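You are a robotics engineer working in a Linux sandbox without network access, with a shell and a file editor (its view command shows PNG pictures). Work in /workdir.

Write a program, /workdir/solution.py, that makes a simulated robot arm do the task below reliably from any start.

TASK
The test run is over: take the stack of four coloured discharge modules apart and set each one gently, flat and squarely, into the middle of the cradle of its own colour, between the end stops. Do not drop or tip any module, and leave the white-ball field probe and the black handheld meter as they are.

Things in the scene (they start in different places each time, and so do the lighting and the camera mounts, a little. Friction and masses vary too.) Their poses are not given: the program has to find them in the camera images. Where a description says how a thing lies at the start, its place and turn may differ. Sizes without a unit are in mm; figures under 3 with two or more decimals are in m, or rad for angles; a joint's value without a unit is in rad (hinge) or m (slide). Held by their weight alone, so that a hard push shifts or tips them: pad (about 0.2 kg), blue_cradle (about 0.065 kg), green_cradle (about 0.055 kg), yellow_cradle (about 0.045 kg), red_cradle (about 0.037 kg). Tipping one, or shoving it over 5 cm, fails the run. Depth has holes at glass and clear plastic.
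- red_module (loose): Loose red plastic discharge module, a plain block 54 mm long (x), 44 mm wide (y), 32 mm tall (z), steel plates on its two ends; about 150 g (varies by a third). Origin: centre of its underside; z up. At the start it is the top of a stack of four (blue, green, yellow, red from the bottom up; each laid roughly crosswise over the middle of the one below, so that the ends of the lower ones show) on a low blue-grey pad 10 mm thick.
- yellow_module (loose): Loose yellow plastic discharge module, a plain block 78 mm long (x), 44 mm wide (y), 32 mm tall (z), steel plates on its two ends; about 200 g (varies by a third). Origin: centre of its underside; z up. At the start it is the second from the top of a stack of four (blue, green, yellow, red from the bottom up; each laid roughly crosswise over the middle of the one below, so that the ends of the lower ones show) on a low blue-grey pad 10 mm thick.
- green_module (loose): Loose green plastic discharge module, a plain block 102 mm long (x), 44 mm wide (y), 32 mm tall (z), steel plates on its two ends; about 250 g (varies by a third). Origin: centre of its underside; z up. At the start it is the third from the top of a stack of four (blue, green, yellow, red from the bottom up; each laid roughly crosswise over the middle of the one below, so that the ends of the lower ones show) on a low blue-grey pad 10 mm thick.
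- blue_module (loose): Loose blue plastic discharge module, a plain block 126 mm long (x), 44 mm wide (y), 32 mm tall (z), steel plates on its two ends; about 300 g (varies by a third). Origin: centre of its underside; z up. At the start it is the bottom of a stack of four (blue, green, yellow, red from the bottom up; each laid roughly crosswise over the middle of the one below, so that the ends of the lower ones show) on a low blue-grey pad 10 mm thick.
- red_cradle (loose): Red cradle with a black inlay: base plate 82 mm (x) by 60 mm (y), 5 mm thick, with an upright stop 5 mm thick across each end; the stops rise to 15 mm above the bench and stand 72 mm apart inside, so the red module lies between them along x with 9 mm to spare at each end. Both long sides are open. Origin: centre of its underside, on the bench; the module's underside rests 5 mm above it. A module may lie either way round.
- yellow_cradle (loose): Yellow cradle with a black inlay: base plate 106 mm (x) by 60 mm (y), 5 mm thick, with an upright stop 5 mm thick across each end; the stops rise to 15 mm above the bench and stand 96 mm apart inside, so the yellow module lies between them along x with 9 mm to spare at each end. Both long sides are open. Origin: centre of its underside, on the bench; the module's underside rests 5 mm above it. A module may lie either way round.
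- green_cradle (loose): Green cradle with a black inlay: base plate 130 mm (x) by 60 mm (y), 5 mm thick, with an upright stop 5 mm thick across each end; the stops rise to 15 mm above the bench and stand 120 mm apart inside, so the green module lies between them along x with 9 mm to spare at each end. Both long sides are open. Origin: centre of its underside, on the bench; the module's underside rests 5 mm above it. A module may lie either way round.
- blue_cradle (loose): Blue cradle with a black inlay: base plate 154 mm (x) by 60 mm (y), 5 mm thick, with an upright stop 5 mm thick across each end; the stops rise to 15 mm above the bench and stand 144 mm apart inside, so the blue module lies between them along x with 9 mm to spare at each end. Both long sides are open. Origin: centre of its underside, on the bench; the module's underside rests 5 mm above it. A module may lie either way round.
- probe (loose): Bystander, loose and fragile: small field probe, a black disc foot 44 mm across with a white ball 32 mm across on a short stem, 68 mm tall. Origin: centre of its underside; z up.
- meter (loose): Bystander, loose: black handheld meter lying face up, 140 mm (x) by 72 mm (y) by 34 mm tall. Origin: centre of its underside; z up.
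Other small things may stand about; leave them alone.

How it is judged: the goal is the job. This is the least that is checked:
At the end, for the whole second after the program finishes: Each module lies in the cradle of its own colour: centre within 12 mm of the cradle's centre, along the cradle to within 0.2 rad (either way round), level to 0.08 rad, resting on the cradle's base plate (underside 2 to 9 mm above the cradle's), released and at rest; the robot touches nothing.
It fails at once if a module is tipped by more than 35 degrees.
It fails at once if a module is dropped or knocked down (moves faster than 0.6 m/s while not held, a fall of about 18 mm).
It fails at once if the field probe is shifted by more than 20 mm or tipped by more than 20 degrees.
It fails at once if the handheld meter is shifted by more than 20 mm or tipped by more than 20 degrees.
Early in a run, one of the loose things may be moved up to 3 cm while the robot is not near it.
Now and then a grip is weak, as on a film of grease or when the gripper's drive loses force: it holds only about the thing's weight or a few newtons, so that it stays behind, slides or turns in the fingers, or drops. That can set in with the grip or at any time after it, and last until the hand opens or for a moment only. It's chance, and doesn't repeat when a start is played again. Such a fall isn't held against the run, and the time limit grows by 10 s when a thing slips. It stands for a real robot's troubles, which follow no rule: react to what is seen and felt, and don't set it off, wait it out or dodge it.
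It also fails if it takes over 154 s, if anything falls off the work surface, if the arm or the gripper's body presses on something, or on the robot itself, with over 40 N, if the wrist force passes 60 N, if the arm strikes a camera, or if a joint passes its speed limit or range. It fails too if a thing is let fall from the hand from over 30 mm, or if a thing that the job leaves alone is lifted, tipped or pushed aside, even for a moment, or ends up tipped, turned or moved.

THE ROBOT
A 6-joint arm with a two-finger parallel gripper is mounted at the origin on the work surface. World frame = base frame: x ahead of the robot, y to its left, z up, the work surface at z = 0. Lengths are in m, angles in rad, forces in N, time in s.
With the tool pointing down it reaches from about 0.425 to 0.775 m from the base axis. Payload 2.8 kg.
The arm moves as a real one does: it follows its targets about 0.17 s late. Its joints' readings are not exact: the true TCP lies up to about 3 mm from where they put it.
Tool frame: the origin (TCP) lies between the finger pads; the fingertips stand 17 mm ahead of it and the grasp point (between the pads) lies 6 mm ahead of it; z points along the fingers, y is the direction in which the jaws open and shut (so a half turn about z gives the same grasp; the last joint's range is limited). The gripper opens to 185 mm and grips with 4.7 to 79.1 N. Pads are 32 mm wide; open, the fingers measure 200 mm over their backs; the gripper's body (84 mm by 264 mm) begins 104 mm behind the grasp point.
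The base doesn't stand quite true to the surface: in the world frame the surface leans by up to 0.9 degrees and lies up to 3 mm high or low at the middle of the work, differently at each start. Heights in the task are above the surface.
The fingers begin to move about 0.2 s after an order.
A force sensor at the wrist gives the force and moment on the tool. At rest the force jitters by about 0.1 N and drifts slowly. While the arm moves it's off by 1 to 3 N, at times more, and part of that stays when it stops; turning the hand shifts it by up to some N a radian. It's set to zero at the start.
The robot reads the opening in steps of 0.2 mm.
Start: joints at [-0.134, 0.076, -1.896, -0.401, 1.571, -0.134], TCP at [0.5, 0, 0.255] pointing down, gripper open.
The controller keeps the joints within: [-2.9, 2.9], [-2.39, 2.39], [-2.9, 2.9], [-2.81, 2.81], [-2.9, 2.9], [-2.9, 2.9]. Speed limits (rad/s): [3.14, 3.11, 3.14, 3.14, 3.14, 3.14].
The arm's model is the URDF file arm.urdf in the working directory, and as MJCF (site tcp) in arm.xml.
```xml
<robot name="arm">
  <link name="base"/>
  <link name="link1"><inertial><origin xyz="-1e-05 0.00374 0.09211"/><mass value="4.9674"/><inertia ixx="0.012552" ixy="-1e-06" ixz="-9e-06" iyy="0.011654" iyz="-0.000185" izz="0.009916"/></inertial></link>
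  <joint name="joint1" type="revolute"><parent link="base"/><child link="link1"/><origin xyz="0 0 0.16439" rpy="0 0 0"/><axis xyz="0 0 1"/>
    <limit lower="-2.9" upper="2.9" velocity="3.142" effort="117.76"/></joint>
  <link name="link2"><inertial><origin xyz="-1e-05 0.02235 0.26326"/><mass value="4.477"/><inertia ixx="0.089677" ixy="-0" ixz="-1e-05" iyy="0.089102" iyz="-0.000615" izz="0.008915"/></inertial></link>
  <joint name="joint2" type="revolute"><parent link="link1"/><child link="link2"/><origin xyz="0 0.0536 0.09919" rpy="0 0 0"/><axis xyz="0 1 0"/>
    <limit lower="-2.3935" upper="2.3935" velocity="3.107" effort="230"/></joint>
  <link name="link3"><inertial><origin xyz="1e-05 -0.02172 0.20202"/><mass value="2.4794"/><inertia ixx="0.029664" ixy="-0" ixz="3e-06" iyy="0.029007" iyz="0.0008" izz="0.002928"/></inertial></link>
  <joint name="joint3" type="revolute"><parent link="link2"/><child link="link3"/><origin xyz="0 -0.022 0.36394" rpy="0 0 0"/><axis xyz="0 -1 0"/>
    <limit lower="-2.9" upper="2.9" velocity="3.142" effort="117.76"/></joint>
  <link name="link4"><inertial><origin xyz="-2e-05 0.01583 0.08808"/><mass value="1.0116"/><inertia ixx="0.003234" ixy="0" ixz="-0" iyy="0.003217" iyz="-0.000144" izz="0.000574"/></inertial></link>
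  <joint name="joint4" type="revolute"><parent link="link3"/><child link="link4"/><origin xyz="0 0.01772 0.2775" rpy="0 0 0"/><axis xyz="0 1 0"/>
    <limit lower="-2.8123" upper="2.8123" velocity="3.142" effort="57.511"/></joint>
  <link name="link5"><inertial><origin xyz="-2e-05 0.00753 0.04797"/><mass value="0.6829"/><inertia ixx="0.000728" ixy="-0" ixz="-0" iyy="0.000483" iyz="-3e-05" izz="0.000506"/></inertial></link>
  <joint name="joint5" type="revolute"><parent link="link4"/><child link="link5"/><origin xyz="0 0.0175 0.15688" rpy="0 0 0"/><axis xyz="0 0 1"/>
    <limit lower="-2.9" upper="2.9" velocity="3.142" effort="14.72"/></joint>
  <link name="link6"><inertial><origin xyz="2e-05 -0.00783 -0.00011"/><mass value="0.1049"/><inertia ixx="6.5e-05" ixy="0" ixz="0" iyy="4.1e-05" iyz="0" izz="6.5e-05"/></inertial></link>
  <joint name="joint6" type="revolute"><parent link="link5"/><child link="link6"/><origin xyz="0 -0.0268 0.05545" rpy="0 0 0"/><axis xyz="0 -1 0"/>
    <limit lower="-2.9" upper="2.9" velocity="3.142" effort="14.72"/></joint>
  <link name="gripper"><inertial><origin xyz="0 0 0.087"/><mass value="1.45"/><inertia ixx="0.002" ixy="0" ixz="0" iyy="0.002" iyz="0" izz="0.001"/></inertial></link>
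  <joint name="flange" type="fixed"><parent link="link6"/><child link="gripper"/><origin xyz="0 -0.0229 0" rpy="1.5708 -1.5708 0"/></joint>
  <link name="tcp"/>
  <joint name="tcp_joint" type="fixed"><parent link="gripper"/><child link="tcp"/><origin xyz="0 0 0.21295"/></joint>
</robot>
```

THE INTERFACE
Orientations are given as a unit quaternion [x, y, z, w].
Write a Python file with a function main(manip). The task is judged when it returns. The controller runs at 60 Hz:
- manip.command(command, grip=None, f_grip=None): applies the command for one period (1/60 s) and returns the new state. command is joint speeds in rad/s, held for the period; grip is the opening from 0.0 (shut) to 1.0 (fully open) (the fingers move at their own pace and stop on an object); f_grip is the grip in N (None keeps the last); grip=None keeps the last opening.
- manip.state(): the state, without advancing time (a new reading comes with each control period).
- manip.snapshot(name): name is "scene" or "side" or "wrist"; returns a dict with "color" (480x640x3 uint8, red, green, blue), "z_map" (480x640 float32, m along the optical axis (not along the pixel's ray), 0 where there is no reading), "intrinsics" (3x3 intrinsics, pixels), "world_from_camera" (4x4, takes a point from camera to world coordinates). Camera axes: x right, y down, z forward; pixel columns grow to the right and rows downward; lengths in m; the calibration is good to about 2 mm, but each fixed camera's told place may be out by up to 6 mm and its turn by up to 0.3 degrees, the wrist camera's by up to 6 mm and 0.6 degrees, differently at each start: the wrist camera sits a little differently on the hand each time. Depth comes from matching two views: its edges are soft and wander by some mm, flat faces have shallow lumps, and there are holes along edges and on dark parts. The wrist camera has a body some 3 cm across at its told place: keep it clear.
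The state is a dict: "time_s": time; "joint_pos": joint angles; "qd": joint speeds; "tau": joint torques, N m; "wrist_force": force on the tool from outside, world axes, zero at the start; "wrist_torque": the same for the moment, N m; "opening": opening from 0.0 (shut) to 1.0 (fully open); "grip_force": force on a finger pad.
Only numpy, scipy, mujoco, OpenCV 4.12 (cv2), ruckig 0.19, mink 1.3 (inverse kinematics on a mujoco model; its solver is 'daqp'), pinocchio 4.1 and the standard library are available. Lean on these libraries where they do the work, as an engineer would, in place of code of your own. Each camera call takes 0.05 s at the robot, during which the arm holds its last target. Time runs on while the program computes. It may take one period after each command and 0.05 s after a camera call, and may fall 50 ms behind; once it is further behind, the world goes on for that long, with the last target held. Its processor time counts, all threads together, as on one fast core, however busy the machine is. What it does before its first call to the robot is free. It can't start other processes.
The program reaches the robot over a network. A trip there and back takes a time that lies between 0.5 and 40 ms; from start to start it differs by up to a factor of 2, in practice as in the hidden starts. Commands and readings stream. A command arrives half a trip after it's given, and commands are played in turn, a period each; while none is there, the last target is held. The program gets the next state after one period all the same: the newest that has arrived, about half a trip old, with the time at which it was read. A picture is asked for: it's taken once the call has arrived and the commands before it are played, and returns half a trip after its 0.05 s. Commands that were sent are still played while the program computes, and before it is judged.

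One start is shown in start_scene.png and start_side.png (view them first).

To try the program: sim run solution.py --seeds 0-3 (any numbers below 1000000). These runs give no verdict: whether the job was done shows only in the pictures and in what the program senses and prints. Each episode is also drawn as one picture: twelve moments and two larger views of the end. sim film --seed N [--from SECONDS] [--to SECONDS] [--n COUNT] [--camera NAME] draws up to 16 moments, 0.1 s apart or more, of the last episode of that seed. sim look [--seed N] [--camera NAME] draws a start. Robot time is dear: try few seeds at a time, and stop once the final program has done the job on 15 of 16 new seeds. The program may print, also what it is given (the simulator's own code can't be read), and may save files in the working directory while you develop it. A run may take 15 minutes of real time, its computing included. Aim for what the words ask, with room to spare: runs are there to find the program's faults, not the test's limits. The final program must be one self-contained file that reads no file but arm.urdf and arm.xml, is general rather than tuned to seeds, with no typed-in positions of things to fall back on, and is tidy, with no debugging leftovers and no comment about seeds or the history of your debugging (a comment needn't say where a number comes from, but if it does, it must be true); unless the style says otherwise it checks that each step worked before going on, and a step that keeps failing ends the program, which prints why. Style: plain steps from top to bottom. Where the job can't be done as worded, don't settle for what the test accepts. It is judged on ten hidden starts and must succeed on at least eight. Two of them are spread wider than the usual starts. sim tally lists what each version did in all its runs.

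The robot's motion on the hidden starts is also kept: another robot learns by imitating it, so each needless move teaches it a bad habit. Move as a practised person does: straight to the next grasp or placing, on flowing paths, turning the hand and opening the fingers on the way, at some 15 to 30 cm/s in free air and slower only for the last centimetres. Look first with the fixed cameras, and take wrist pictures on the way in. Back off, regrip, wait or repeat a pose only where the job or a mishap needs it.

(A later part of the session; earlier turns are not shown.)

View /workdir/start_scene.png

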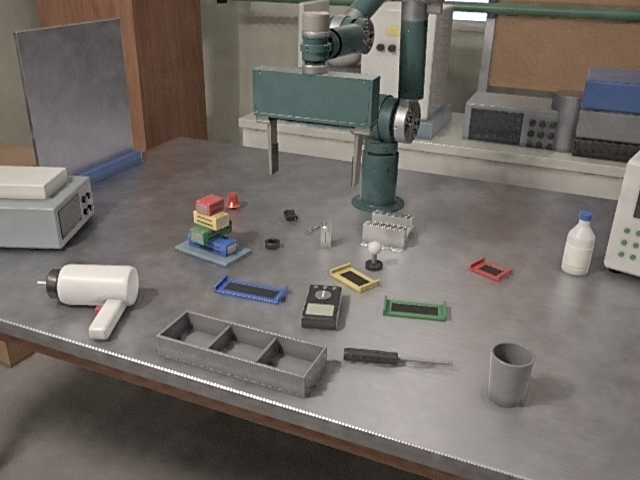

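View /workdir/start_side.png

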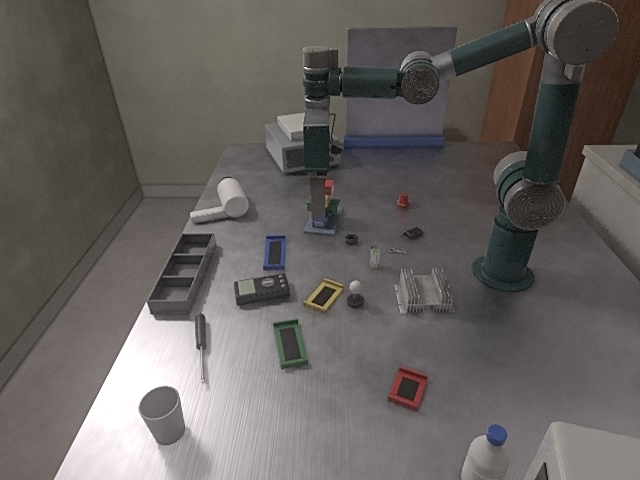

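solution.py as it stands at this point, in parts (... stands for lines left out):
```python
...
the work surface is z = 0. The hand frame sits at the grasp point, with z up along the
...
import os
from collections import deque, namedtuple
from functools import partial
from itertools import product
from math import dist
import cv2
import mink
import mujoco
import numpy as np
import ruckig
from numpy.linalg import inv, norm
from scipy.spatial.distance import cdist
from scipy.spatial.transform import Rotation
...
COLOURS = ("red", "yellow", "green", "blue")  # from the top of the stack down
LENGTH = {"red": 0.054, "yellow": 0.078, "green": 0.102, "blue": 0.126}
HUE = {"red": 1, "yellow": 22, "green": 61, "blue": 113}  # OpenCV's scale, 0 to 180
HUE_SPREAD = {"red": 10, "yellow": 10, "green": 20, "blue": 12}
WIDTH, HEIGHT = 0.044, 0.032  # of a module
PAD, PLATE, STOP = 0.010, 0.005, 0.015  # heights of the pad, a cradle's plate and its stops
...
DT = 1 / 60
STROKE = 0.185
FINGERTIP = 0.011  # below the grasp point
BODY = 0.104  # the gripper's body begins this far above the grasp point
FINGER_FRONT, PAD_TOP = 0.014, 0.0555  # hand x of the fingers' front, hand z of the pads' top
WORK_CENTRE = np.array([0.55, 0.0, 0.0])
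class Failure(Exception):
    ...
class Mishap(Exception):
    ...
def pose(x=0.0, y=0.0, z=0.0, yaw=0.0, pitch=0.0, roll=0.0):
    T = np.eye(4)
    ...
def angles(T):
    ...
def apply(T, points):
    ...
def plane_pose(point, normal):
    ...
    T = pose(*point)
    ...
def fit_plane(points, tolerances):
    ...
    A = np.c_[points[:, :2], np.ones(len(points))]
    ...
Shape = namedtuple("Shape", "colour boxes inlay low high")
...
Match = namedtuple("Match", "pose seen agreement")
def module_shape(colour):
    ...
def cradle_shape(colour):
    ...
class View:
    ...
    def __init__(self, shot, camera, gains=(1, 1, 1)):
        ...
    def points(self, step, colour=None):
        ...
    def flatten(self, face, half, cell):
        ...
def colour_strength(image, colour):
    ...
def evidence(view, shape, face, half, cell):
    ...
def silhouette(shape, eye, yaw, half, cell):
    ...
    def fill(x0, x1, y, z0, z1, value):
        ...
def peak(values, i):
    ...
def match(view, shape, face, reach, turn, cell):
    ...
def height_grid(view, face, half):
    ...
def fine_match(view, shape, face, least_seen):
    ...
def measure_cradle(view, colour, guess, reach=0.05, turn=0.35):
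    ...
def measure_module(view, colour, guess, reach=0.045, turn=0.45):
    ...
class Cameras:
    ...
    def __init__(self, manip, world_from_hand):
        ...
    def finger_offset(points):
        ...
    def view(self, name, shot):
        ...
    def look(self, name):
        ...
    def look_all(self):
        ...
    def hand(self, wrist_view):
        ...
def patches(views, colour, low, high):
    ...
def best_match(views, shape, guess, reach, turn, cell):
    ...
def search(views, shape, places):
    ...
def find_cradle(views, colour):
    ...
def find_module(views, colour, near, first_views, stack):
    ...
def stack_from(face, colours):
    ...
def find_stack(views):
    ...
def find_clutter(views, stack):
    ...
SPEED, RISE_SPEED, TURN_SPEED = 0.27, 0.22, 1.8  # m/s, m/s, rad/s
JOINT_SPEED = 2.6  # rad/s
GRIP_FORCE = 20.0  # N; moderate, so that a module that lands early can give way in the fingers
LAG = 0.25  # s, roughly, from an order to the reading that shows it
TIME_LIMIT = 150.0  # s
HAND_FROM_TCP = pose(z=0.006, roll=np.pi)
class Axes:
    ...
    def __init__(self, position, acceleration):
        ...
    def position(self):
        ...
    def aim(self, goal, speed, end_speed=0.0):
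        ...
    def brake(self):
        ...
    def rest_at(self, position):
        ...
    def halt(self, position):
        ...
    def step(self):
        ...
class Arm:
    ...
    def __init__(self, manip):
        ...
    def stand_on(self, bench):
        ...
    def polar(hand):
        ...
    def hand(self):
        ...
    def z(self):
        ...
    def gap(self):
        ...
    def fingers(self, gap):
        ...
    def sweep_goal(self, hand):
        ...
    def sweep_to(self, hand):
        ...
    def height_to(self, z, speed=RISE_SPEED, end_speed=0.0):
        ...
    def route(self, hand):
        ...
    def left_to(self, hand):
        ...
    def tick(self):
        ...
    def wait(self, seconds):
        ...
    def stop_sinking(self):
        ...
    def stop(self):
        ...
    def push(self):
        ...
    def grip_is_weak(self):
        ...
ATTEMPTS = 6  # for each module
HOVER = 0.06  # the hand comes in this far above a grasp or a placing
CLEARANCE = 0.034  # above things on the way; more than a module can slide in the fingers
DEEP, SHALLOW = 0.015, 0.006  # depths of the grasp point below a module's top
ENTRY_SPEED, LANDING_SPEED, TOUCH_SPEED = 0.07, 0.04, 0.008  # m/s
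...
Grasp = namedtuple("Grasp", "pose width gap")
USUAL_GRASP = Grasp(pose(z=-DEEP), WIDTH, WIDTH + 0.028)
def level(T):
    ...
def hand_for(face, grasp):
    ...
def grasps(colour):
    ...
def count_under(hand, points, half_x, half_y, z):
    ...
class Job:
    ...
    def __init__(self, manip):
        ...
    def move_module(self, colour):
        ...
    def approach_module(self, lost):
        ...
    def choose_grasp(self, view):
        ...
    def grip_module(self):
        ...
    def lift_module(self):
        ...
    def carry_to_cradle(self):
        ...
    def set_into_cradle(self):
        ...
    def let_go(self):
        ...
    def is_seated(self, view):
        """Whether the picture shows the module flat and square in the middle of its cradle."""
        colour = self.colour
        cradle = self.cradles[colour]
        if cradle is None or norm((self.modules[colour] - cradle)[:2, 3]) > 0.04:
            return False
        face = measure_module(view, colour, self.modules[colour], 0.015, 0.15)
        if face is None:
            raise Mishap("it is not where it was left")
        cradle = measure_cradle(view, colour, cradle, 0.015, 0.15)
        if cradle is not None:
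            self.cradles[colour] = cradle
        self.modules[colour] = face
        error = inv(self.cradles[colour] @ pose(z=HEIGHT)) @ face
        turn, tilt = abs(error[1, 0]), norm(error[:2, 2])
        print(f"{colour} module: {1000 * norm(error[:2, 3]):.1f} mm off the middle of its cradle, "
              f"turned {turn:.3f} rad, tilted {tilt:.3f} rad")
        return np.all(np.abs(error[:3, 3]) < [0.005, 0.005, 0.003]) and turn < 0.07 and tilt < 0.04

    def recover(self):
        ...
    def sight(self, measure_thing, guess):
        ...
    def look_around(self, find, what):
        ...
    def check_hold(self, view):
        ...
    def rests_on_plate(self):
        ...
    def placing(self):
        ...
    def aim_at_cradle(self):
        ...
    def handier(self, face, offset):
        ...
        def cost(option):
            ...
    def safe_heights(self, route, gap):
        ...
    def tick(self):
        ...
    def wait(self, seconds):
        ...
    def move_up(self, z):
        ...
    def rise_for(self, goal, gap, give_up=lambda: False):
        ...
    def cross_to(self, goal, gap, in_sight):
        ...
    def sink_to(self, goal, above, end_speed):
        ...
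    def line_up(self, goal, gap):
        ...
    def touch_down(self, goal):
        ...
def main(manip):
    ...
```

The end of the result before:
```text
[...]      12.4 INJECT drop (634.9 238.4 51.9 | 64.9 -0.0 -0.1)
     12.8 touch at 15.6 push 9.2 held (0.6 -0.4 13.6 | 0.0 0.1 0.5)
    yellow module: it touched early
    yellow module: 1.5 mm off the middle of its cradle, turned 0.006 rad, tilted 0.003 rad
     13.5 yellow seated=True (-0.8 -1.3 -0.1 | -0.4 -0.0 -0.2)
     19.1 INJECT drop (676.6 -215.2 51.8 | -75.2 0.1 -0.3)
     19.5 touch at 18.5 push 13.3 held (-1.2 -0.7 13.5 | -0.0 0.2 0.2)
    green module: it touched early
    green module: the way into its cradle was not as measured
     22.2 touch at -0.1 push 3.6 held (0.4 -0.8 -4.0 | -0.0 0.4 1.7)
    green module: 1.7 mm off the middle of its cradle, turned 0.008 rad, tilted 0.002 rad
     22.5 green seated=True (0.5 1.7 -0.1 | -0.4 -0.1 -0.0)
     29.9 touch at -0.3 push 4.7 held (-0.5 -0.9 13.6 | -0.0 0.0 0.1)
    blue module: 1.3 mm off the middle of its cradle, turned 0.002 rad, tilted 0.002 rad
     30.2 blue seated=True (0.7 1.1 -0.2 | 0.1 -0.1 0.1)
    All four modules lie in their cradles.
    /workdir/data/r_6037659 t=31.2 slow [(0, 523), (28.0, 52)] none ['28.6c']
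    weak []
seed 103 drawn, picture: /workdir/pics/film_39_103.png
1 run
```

```bash
cd /workdir; rm -f data/r_*.s*; md5sum solution.py; for s in 200-203 204-207; do sim run solution.py --seeds $s; done | tee final1.log | sed 's/ off the middle of its cradle//; s/peaks (.*): //' | grep -v 'printed:'
```

```text
282a9dfcab69580af47fc370d221702f  solution.py
seed 200: ran (36.43 s, 0.46 s of it while the program computed)
  {'wrist_N': 9.79, 'joint_speed': 0.52}
    red module: 1.0 mm, turned 0.016 rad, tilted 0.006 rad
    yellow module: 1.3 mm, turned 0.018 rad, tilted 0.009 rad
    green module: 1.9 mm, turned 0.018 rad, tilted 0.008 rad
    blue module: 0.7 mm, turned 0.002 rad, tilted 0.004 rad
    All four modules lie in their cradles.
seed 201: ran (40.8 s, 0.48 s of it while the program computed)
  {'wrist_N': 9.19, 'joint_speed': 0.52}
    red module: 0.4 mm, turned 0.007 rad, tilted 0.002 rad
    yellow module: the grip was weak
    yellow module: 1.4 mm, turned 0.012 rad, tilted 0.001 rad
    green module: 0.6 mm, turned 0.009 rad, tilted 0.005 rad
    blue module: 0.5 mm, turned 0.013 rad, tilted 0.002 rad
    All four modules lie in their cradles.
seed 202: ran (31.43 s, 0.72 s of it while the program computed)
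  {'wrist_N': 9.41, 'joint_speed': 0.49}
    red module: 2.1 mm, turned 0.003 rad, tilted 0.002 rad
    yellow module: 1.5 mm, turned 0.000 rad, tilted 0.004 rad
    green module: 2.2 mm, turned 0.004 rad, tilted 0.003 rad
    blue module: 1.8 mm, turned 0.005 rad, tilted 0.002 rad
    All four modules lie in their cradles.
seed 203: ran (33.15 s, 0.46 s of it while the program computed)
  {'wrist_N': 14.29, 'joint_speed': 0.43}
    red module: 1.1 mm, turned 0.010 rad, tilted 0.005 rad
    yellow module: 2.0 mm, turned 0.005 rad, tilted 0.005 rad
    green module: 1.9 mm, turned 0.014 rad, tilted 0.004 rad
    blue module: 0.6 mm, turned 0.000 rad, tilted 0.003 rad
    All four modules lie in their cradles.
seed 200 drawn, picture: /workdir/pics/film_43_200.png
seed 201 drawn, picture: /workdir/pics/film_43_201.png
seed 202 drawn, picture: /workdir/pics/film_43_202.png
seed 203 drawn, picture: /workdir/pics/film_43_203.png
4 run
seed 204: ran (32.35 s, 0.43 s of it while the program computed)
  {'wrist_N': 6.88, 'joint_speed': 0.44}
    red module: 1.8 mm, turned 0.020 rad, tilted 0.005 rad
    yellow module: 1.4 mm, turned 0.000 rad, tilted 0.005 rad
    green module: 1.9 mm, turned 0.000 rad, tilted 0.006 rad
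    blue module: 1.2 mm, turned 0.007 rad, tilted 0.006 rad
    All four modules lie in their cradles.
seed 205: ran (37.53 s, 0.81 s of it while the program computed)
  {'wrist_N': 12.44, 'joint_speed': 0.36}
    red module: 1.8 mm, turned 0.004 rad, tilted 0.004 rad
    yellow module: 2.7 mm, turned 0.004 rad, tilted 0.005 rad
    green module: 1.9 mm, turned 0.010 rad, tilted 0.004 rad
    blue module: it slipped out of the fingers
    blue module: 3.3 mm, turned 0.025 rad, tilted 0.004 rad
    All four modules lie in their cradles.
seed 206: ran (36.79 s, 0.43 s of it while the program computed)
  {'wrist_N': 11.35, 'joint_speed': 0.65}
    red module: 0.7 mm, turned 0.003 rad, tilted 0.005 rad
    yellow module: 1.1 mm, turned 0.006 rad, tilted 0.005 rad
    green module: 2.8 mm, turned 0.001 rad, tilted 0.002 rad
    blue module: 1.7 mm, turned 0.001 rad, tilted 0.004 rad
    All four modules lie in their cradles.
seed 207: ran (37.38 s, 0.78 s of it while the program computed)
  {'wrist_N': 12.62, 'joint_speed': 0.56}
    red module: 1.4 mm, turned 0.003 rad, tilted 0.003 rad
    yellow module: it is below the fingertips
    yellow module: 0.8 mm, turned 0.009 rad, tilted 0.001 rad
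    green module: 2.8 mm, turned 0.008 rad, tilted 0.002 rad
    blue module: 1.2 mm, turned 0.002 rad, tilted 0.002 rad
    All four modules lie in their cradles.
seed 204 drawn, picture: /workdir/pics/film_47_204.png
seed 205 drawn, picture: /workdir/pics/film_47_205.png
seed 206 drawn, picture: /workdir/pics/film_47_206.png
seed 207 drawn, picture: /workdir/pics/film_47_207.png
4 run
```

```bash
cd /workdir; for s in 208-211 212-215; do sim run solution.py --seeds $s; done | tee final2.log | sed 's/ off the middle of its cradle//; s/peaks (.*): //' | grep -v 'printed:'; python - <<'E'
import cv2,glob,numpy as np
for name,r in(('a',range(200,208)),('b',range(208,216))):
    rows=[]
    for s in r:
        im=cv2.imread(glob.glob('/workdir/pics/film_*_%d.png'%s)[0])
        a=cv2.resize(im[70:190,30:290],None,fx=1.8,fy=1.8,interpolation=cv2.INTER_CUBIC);b=cv2.resize(im[520:640,930:1190],None,fx=1.8,fy=1.8,interpolation=cv2.INTER_CUBIC)
        c=im[800:1125,680:1148];t=np.vstack([a,b,c]);cv2.putText(t,str(s),(5,20),0,.7,(0,255,255),2);rows.append(t)
    cv2.imwrite('/workdir/pics/end_%s.png'%name,np.vstack([np.hstack(rows[:4]),np.hstack(rows[4:])]))
E
```

View /workdir/pics/end_a.png

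View /workdir/pics/end_b.png

```text
seed 208: ran (38.4 s, 0.56 s of it while the program computed)
  {'wrist_N': 12.53, 'joint_speed': 0.47}
    red module: 1.5 mm, turned 0.008 rad, tilted 0.008 rad
    yellow module: 1.6 mm, turned 0.002 rad, tilted 0.006 rad
    green module: 0.4 mm, turned 0.005 rad, tilted 0.010 rad
    blue module: 0.4 mm, turned 0.011 rad, tilted 0.008 rad
    All four modules lie in their cradles.
seed 209: ran (37.73 s, 0.48 s of it while the program computed)
  {'wrist_N': 12.27, 'joint_speed': 0.32}
    red module: 0.9 mm, turned 0.019 rad, tilted 0.002 rad
    yellow module: 0.7 mm, turned 0.008 rad, tilted 0.002 rad
    green module: it is below the fingertips
    green module: 1.5 mm, turned 0.024 rad, tilted 0.002 rad
    blue module: 1.7 mm, turned 0.006 rad, tilted 0.001 rad
    All four modules lie in their cradles.
seed 210: ran (38.87 s, 0.46 s of it while the program computed)
  {'wrist_N': 9.41, 'joint_speed': 0.39}
    red module: 1.0 mm, turned 0.003 rad, tilted 0.001 rad
    yellow module: 1.4 mm, turned 0.010 rad, tilted 0.003 rad
    green module: 2.1 mm, turned 0.004 rad, tilted 0.003 rad
    blue module: 2.1 mm, turned 0.005 rad, tilted 0.004 rad
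    All four modules lie in their cradles.
seed 211: ran (36.45 s, 0.89 s of it while the program computed)
  {'wrist_N': 11.72, 'joint_speed': 0.48}
    red module: 1.1 mm, turned 0.019 rad, tilted 0.003 rad
    yellow module: 0.9 mm, turned 0.013 rad, tilted 0.004 rad
    green module: 1.5 mm, turned 0.010 rad, tilted 0.003 rad
    blue module: 1.0 mm, turned 0.007 rad, tilted 0.004 rad
    All four modules lie in their cradles.
seed 208 drawn, picture: /workdir/pics/film_51_208.png
seed 209 drawn, picture: /workdir/pics/film_51_209.png
seed 210 drawn, picture: /workdir/pics/film_51_210.png
seed 211 drawn, picture: /workdir/pics/film_51_211.png
4 run
seed 212: ran (36.15 s, 0.62 s of it while the program computed)
  {'wrist_N': 8.82, 'joint_speed': 0.47}
    red module: 0.7 mm, turned 0.016 rad, tilted 0.001 rad
    yellow module: 1.6 mm, turned 0.004 rad, tilted 0.004 rad
    green module: 2.4 mm, turned 0.005 rad, tilted 0.003 rad
    blue module: 0.8 mm, turned 0.001 rad, tilted 0.001 rad
    All four modules lie in their cradles.
seed 213: ran (42.52 s, 0.72 s of it while the program computed)
  {'wrist_N': 10.42, 'joint_speed': 0.37}
    red module: the grip was weak
    red module: 0.9 mm, turned 0.012 rad, tilted 0.001 rad
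    yellow module: 1.0 mm, turned 0.004 rad, tilted 0.003 rad
    green module: 1.6 mm, turned 0.009 rad, tilted 0.003 rad
    blue module: 0.8 mm, turned 0.008 rad, tilted 0.003 rad
    All four modules lie in their cradles.
seed 214: ran (33.4 s, 0.62 s of it while the program computed)
  {'wrist_N': 12.0, 'joint_speed': 0.47}
    red module: 0.6 mm, turned 0.008 rad, tilted 0.002 rad
    yellow module: 1.5 mm, turned 0.007 rad, tilted 0.008 rad
    green module: 1.3 mm, turned 0.001 rad, tilted 0.001 rad
    blue module: 0.4 mm, turned 0.009 rad, tilted 0.008 rad
    All four modules lie in their cradles.
seed 215: ran (33.79 s, 1.02 s of it while the program computed)
  {'wrist_N': 5.07, 'joint_speed': 0.41}
    red module: 0.3 mm, turned 0.000 rad, tilted 0.006 rad
    yellow module: 0.5 mm, turned 0.001 rad, tilted 0.013 rad
    green module: 0.2 mm, turned 0.017 rad, tilted 0.003 rad
    blue module: 0.7 mm, turned 0.017 rad, tilted 0.009 rad
    All four modules lie in their cradles.
seed 212 drawn, picture: /workdir/pics/film_55_212.png
seed 213 drawn, picture: /workdir/pics/film_55_213.png
seed 214 drawn, picture: /workdir/pics/film_55_214.png
seed 215 drawn, picture: /workdir/pics/film_55_215.png
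4 run
```

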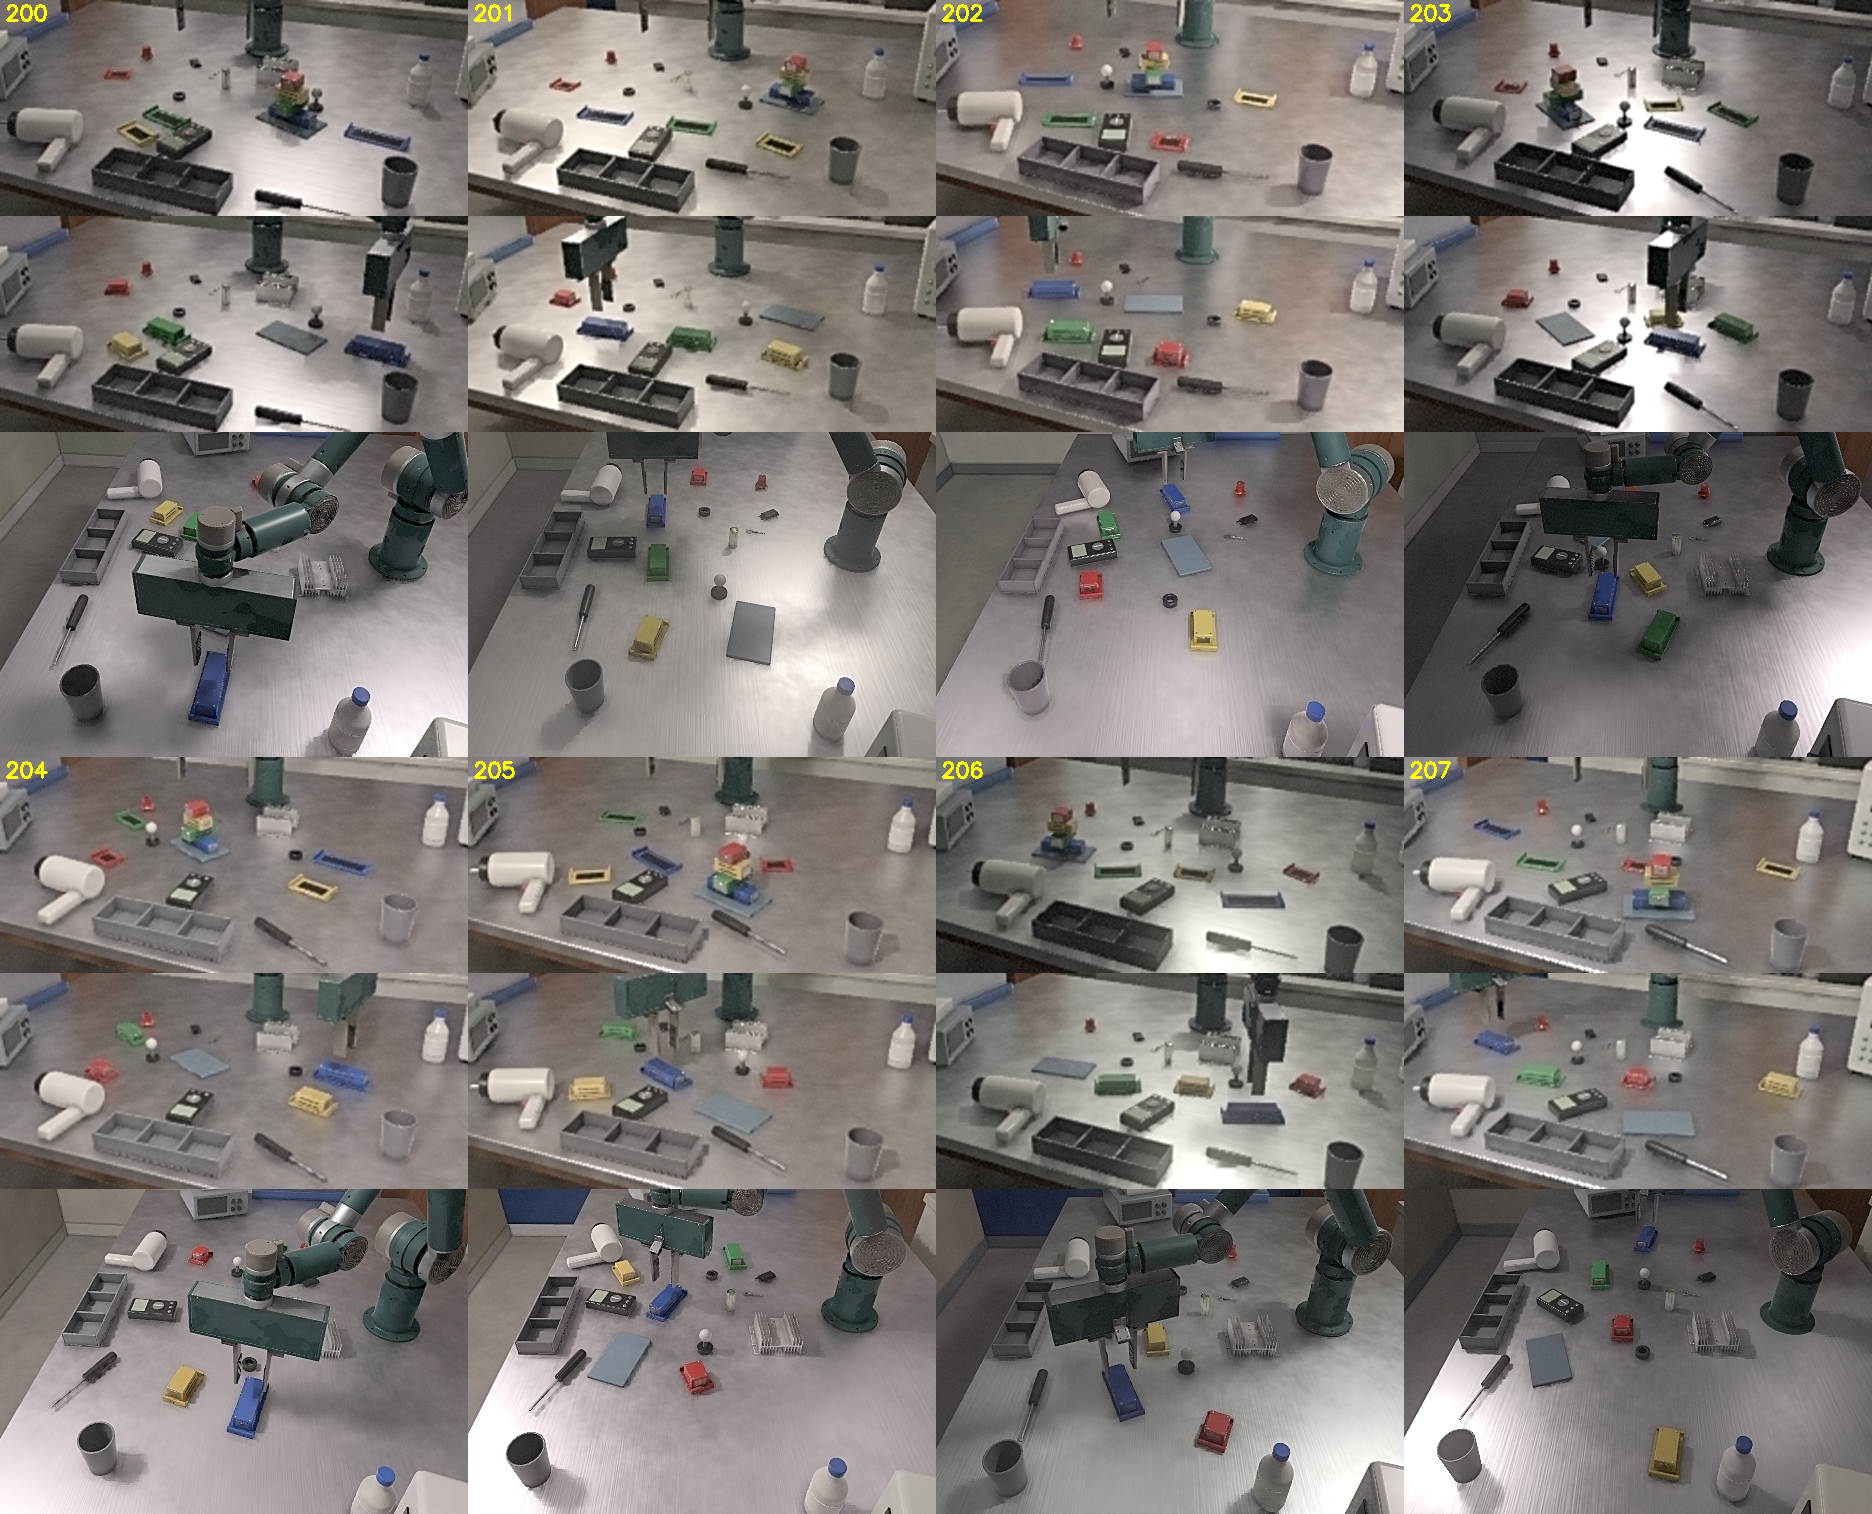

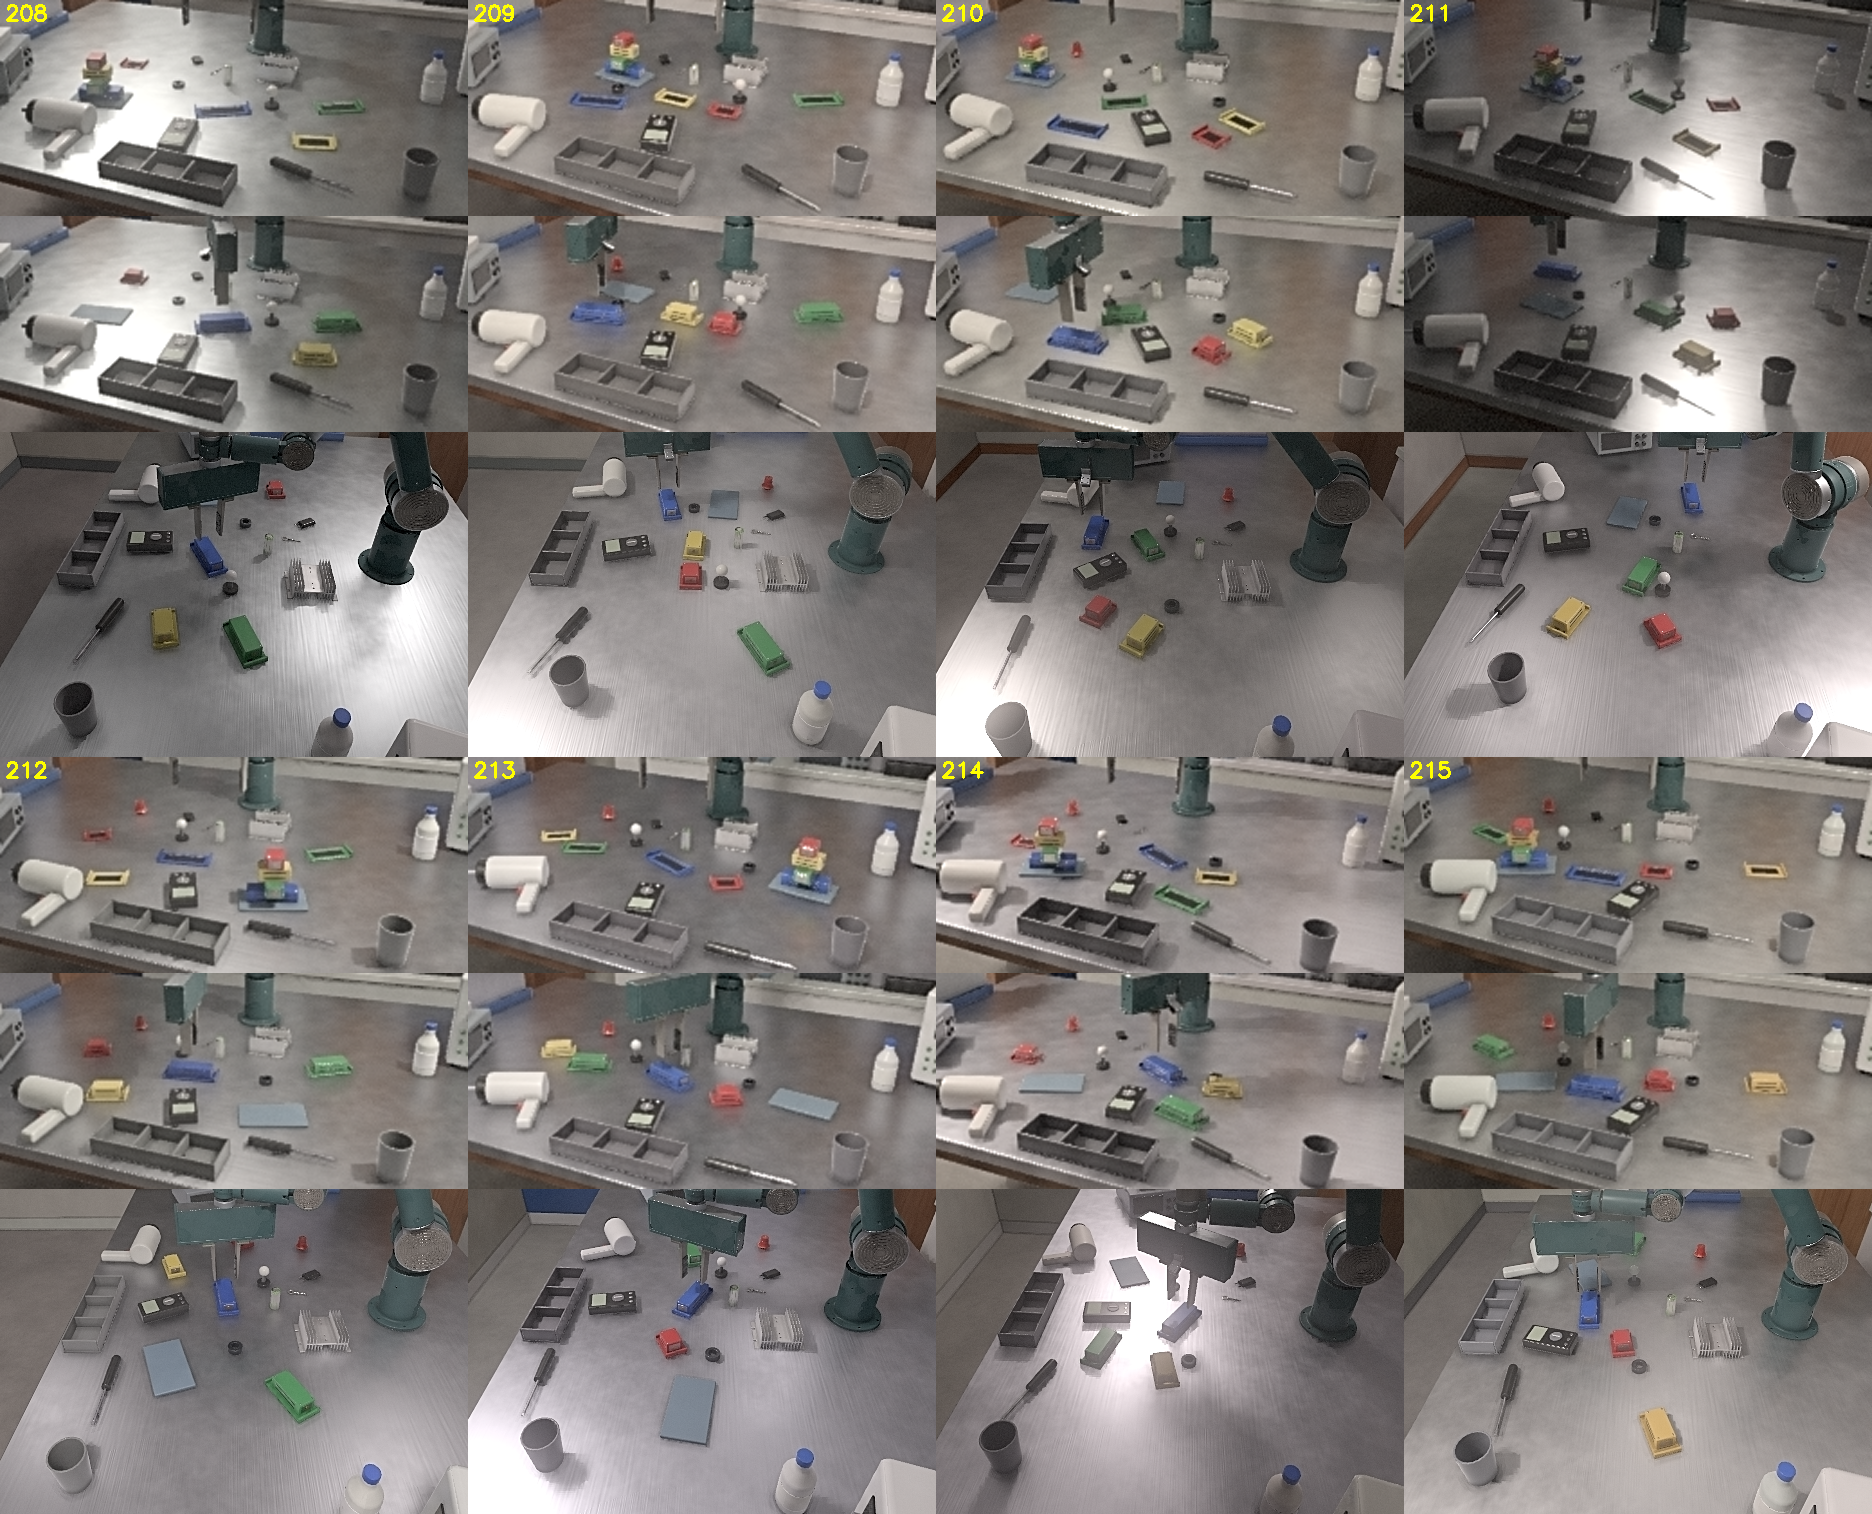

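```bash
cd /workdir; a=$(sim film --seed 205 --from 24.5 --to 36 --n 16 --camera side | awk '{print $2}'); b=$(sim film --seed 207 --from 10 --to 17 --n 16 --camera side| awk '{print $2}'); c=$(sim film --seed 209 --from 18 --to 25 --n 16 --camera side| awk '{print $2}'); cp $a pics/p205.png; cp $b pics/p207.png; cp $c pics/p209.png; sim tally | tail -30; md5sum solution.py; grep -nE 'seed|debug' solution.py
```

View /workdir/pics/p205.png

View /workdir/pics/p207.png

View /workdir/pics/p209.png

```text
versions 1-3: 9 runs
version 4, dev.py: 4 runs, on seeds 2-5; peak wrist force 14 N, highest fall 0 mm, largest shift of a thing to be left alone 0 mm
version 5, dev.py: 4 runs, on seeds 4,6-8; peak wrist force 12 N, highest fall 0 mm, largest shift of a thing to be left alone 0 mm
version 6, dev_drop.py: 3 runs, on seeds 9-11; peak wrist force 13 N, highest fall 95 mm, largest shift of a thing to be left alone 13 mm
version 7, dev_ends.py: 1 runs, on seeds 12; peak wrist force 27 N, highest fall 0 mm, largest shift of a thing to be left alone 0 mm
version 8, dev_prior.py: 2 runs, on seeds 13-14; peak wrist force 12 N, highest fall 0 mm, largest shift of a thing to be left alone 0 mm
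version 9, dev_drop.py: 2 runs, on seeds 15-16; peak wrist force 53 N, highest fall 87 mm, largest shift of a thing to be left alone 8 mm
version 10, dev_drop.py: 2 runs, on seeds 16-17; peak wrist force 61 N, highest fall 73 mm, largest shift of a thing to be left alone 0 mm
version 11, dev_drop.py: 2 runs, on seeds 17-18; peak wrist force 27 N, highest fall 64 mm, largest shift of a thing to be left alone 0 mm
version 12, solution.py: 8 runs, on seeds 100-107; peak wrist force 25 N, highest fall 0 mm, largest shift of a thing to be left alone 0 mm
version 13, dev.py: 1 runs, on seeds 103; peak wrist force 12 N, highest fall 0 mm, largest shift of a thing to be left alone 0 mm
version 14, dev_drop.py: 1 runs, on seeds 103; peak wrist force 35 N, highest fall 10 mm, largest shift of a thing to be left alone 0 mm
version 15, solution.py as it stands: 16 runs, on seeds 200-215; peak wrist force 14 N, highest fall 0 mm, largest shift of a thing to be left alone 0 mm
282a9dfcab69580af47fc370d221702f  solution.py
```

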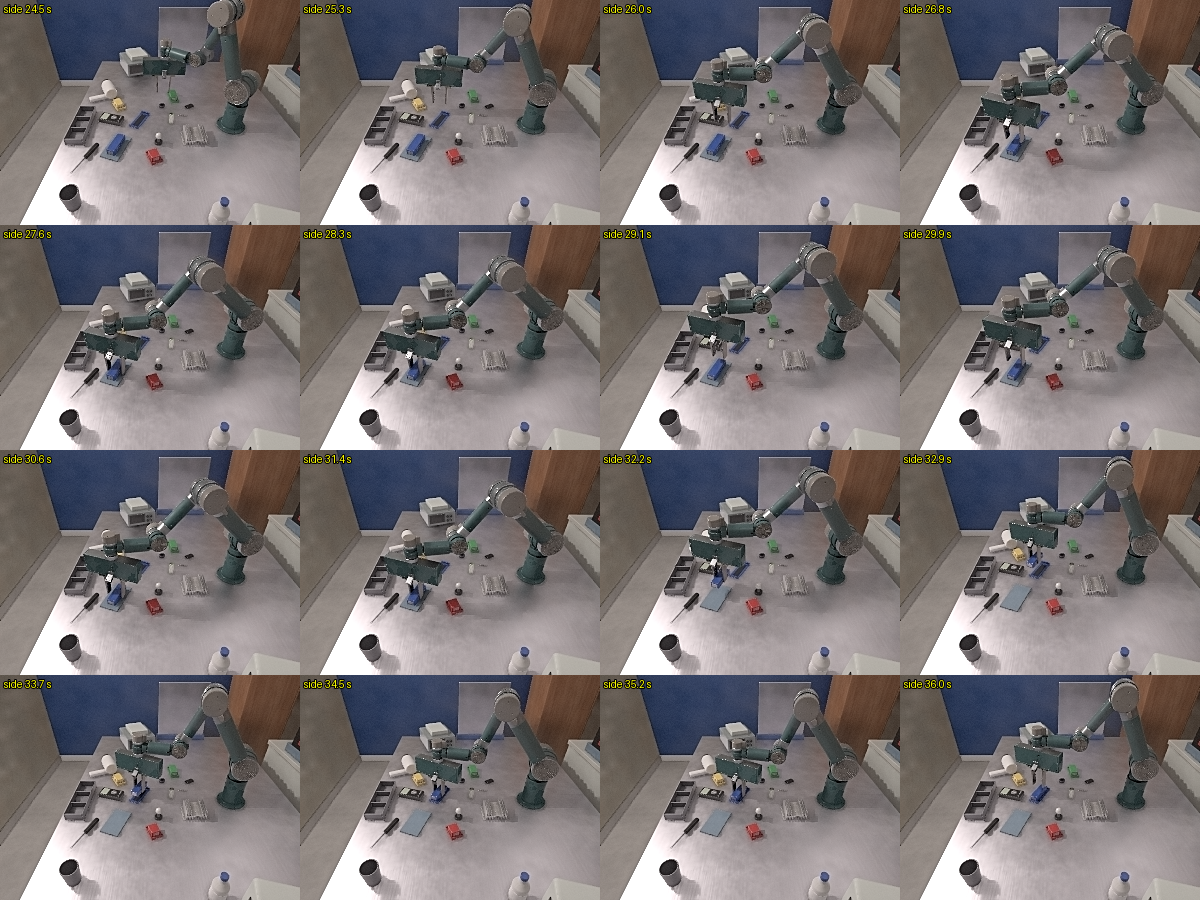

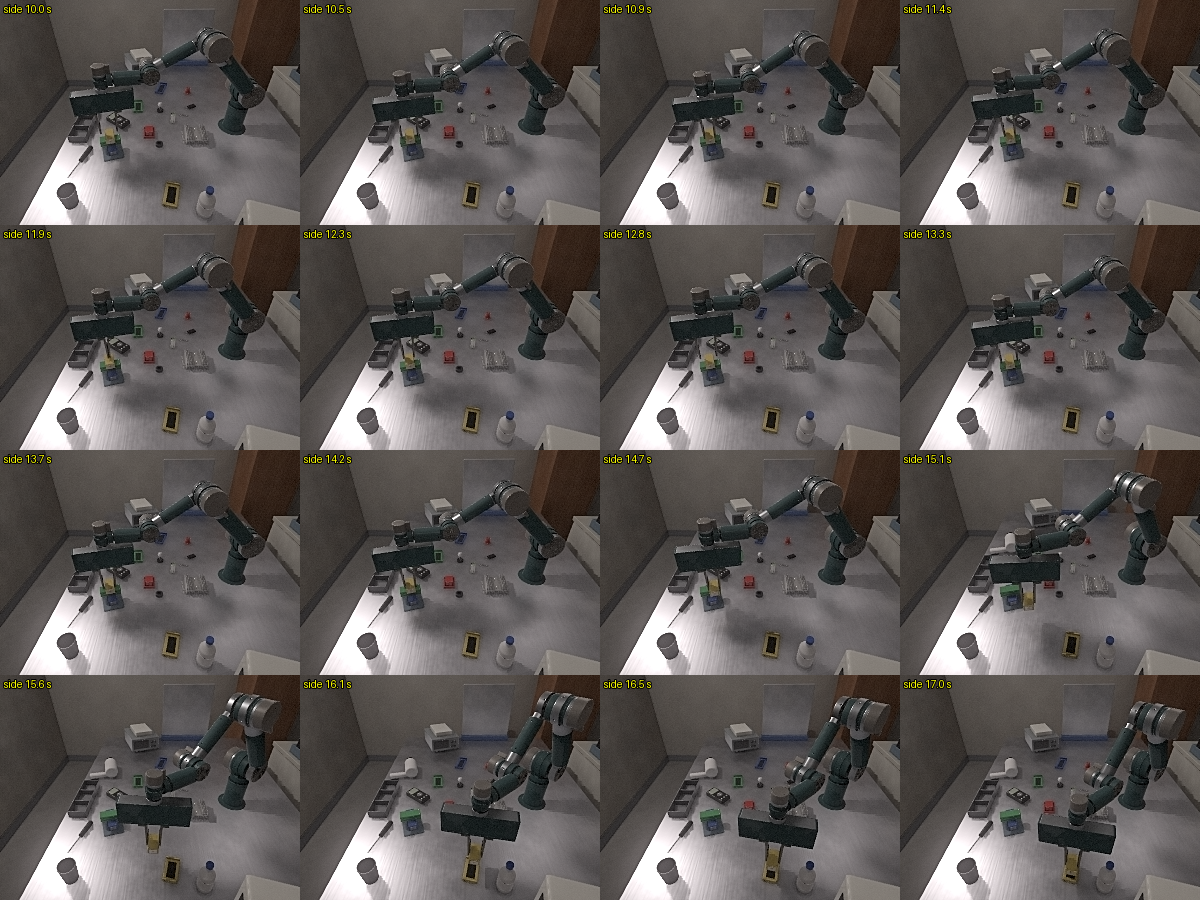

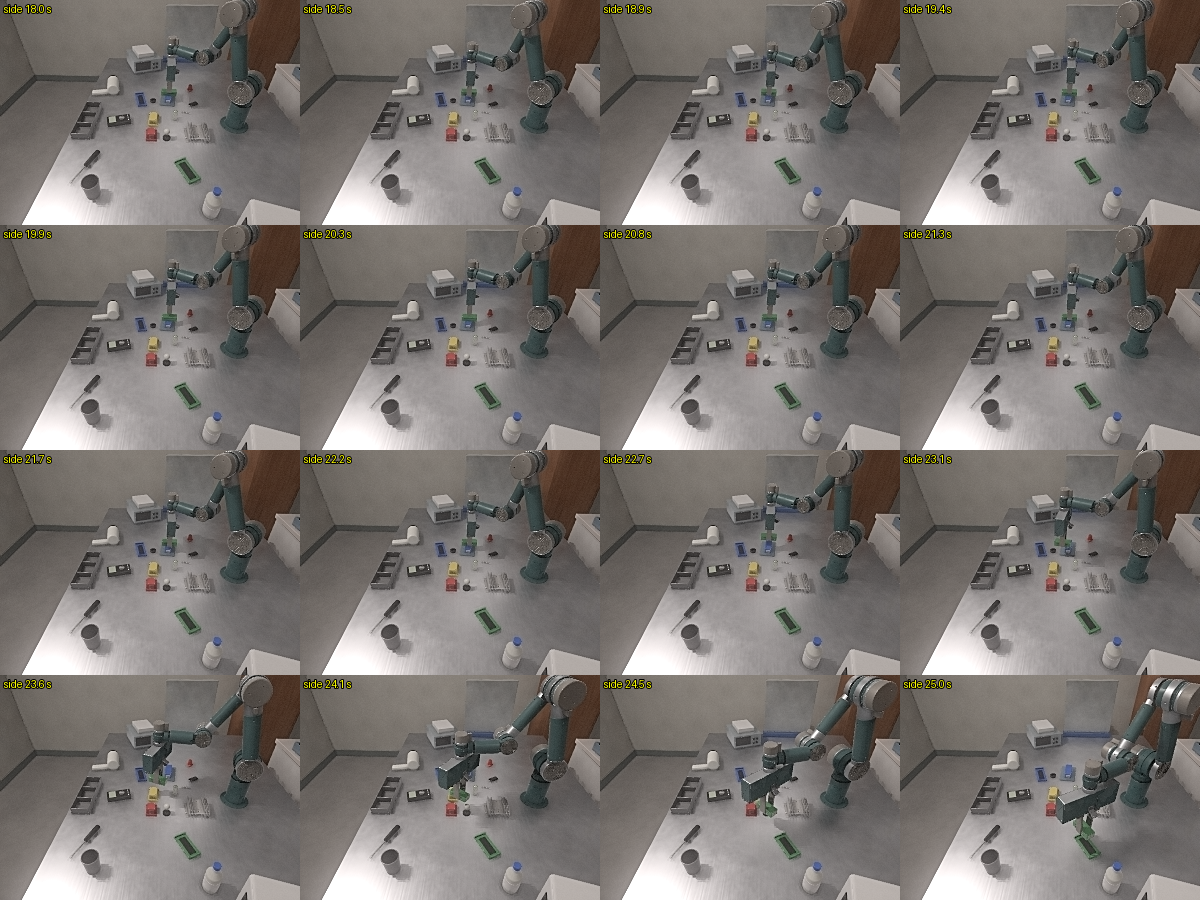

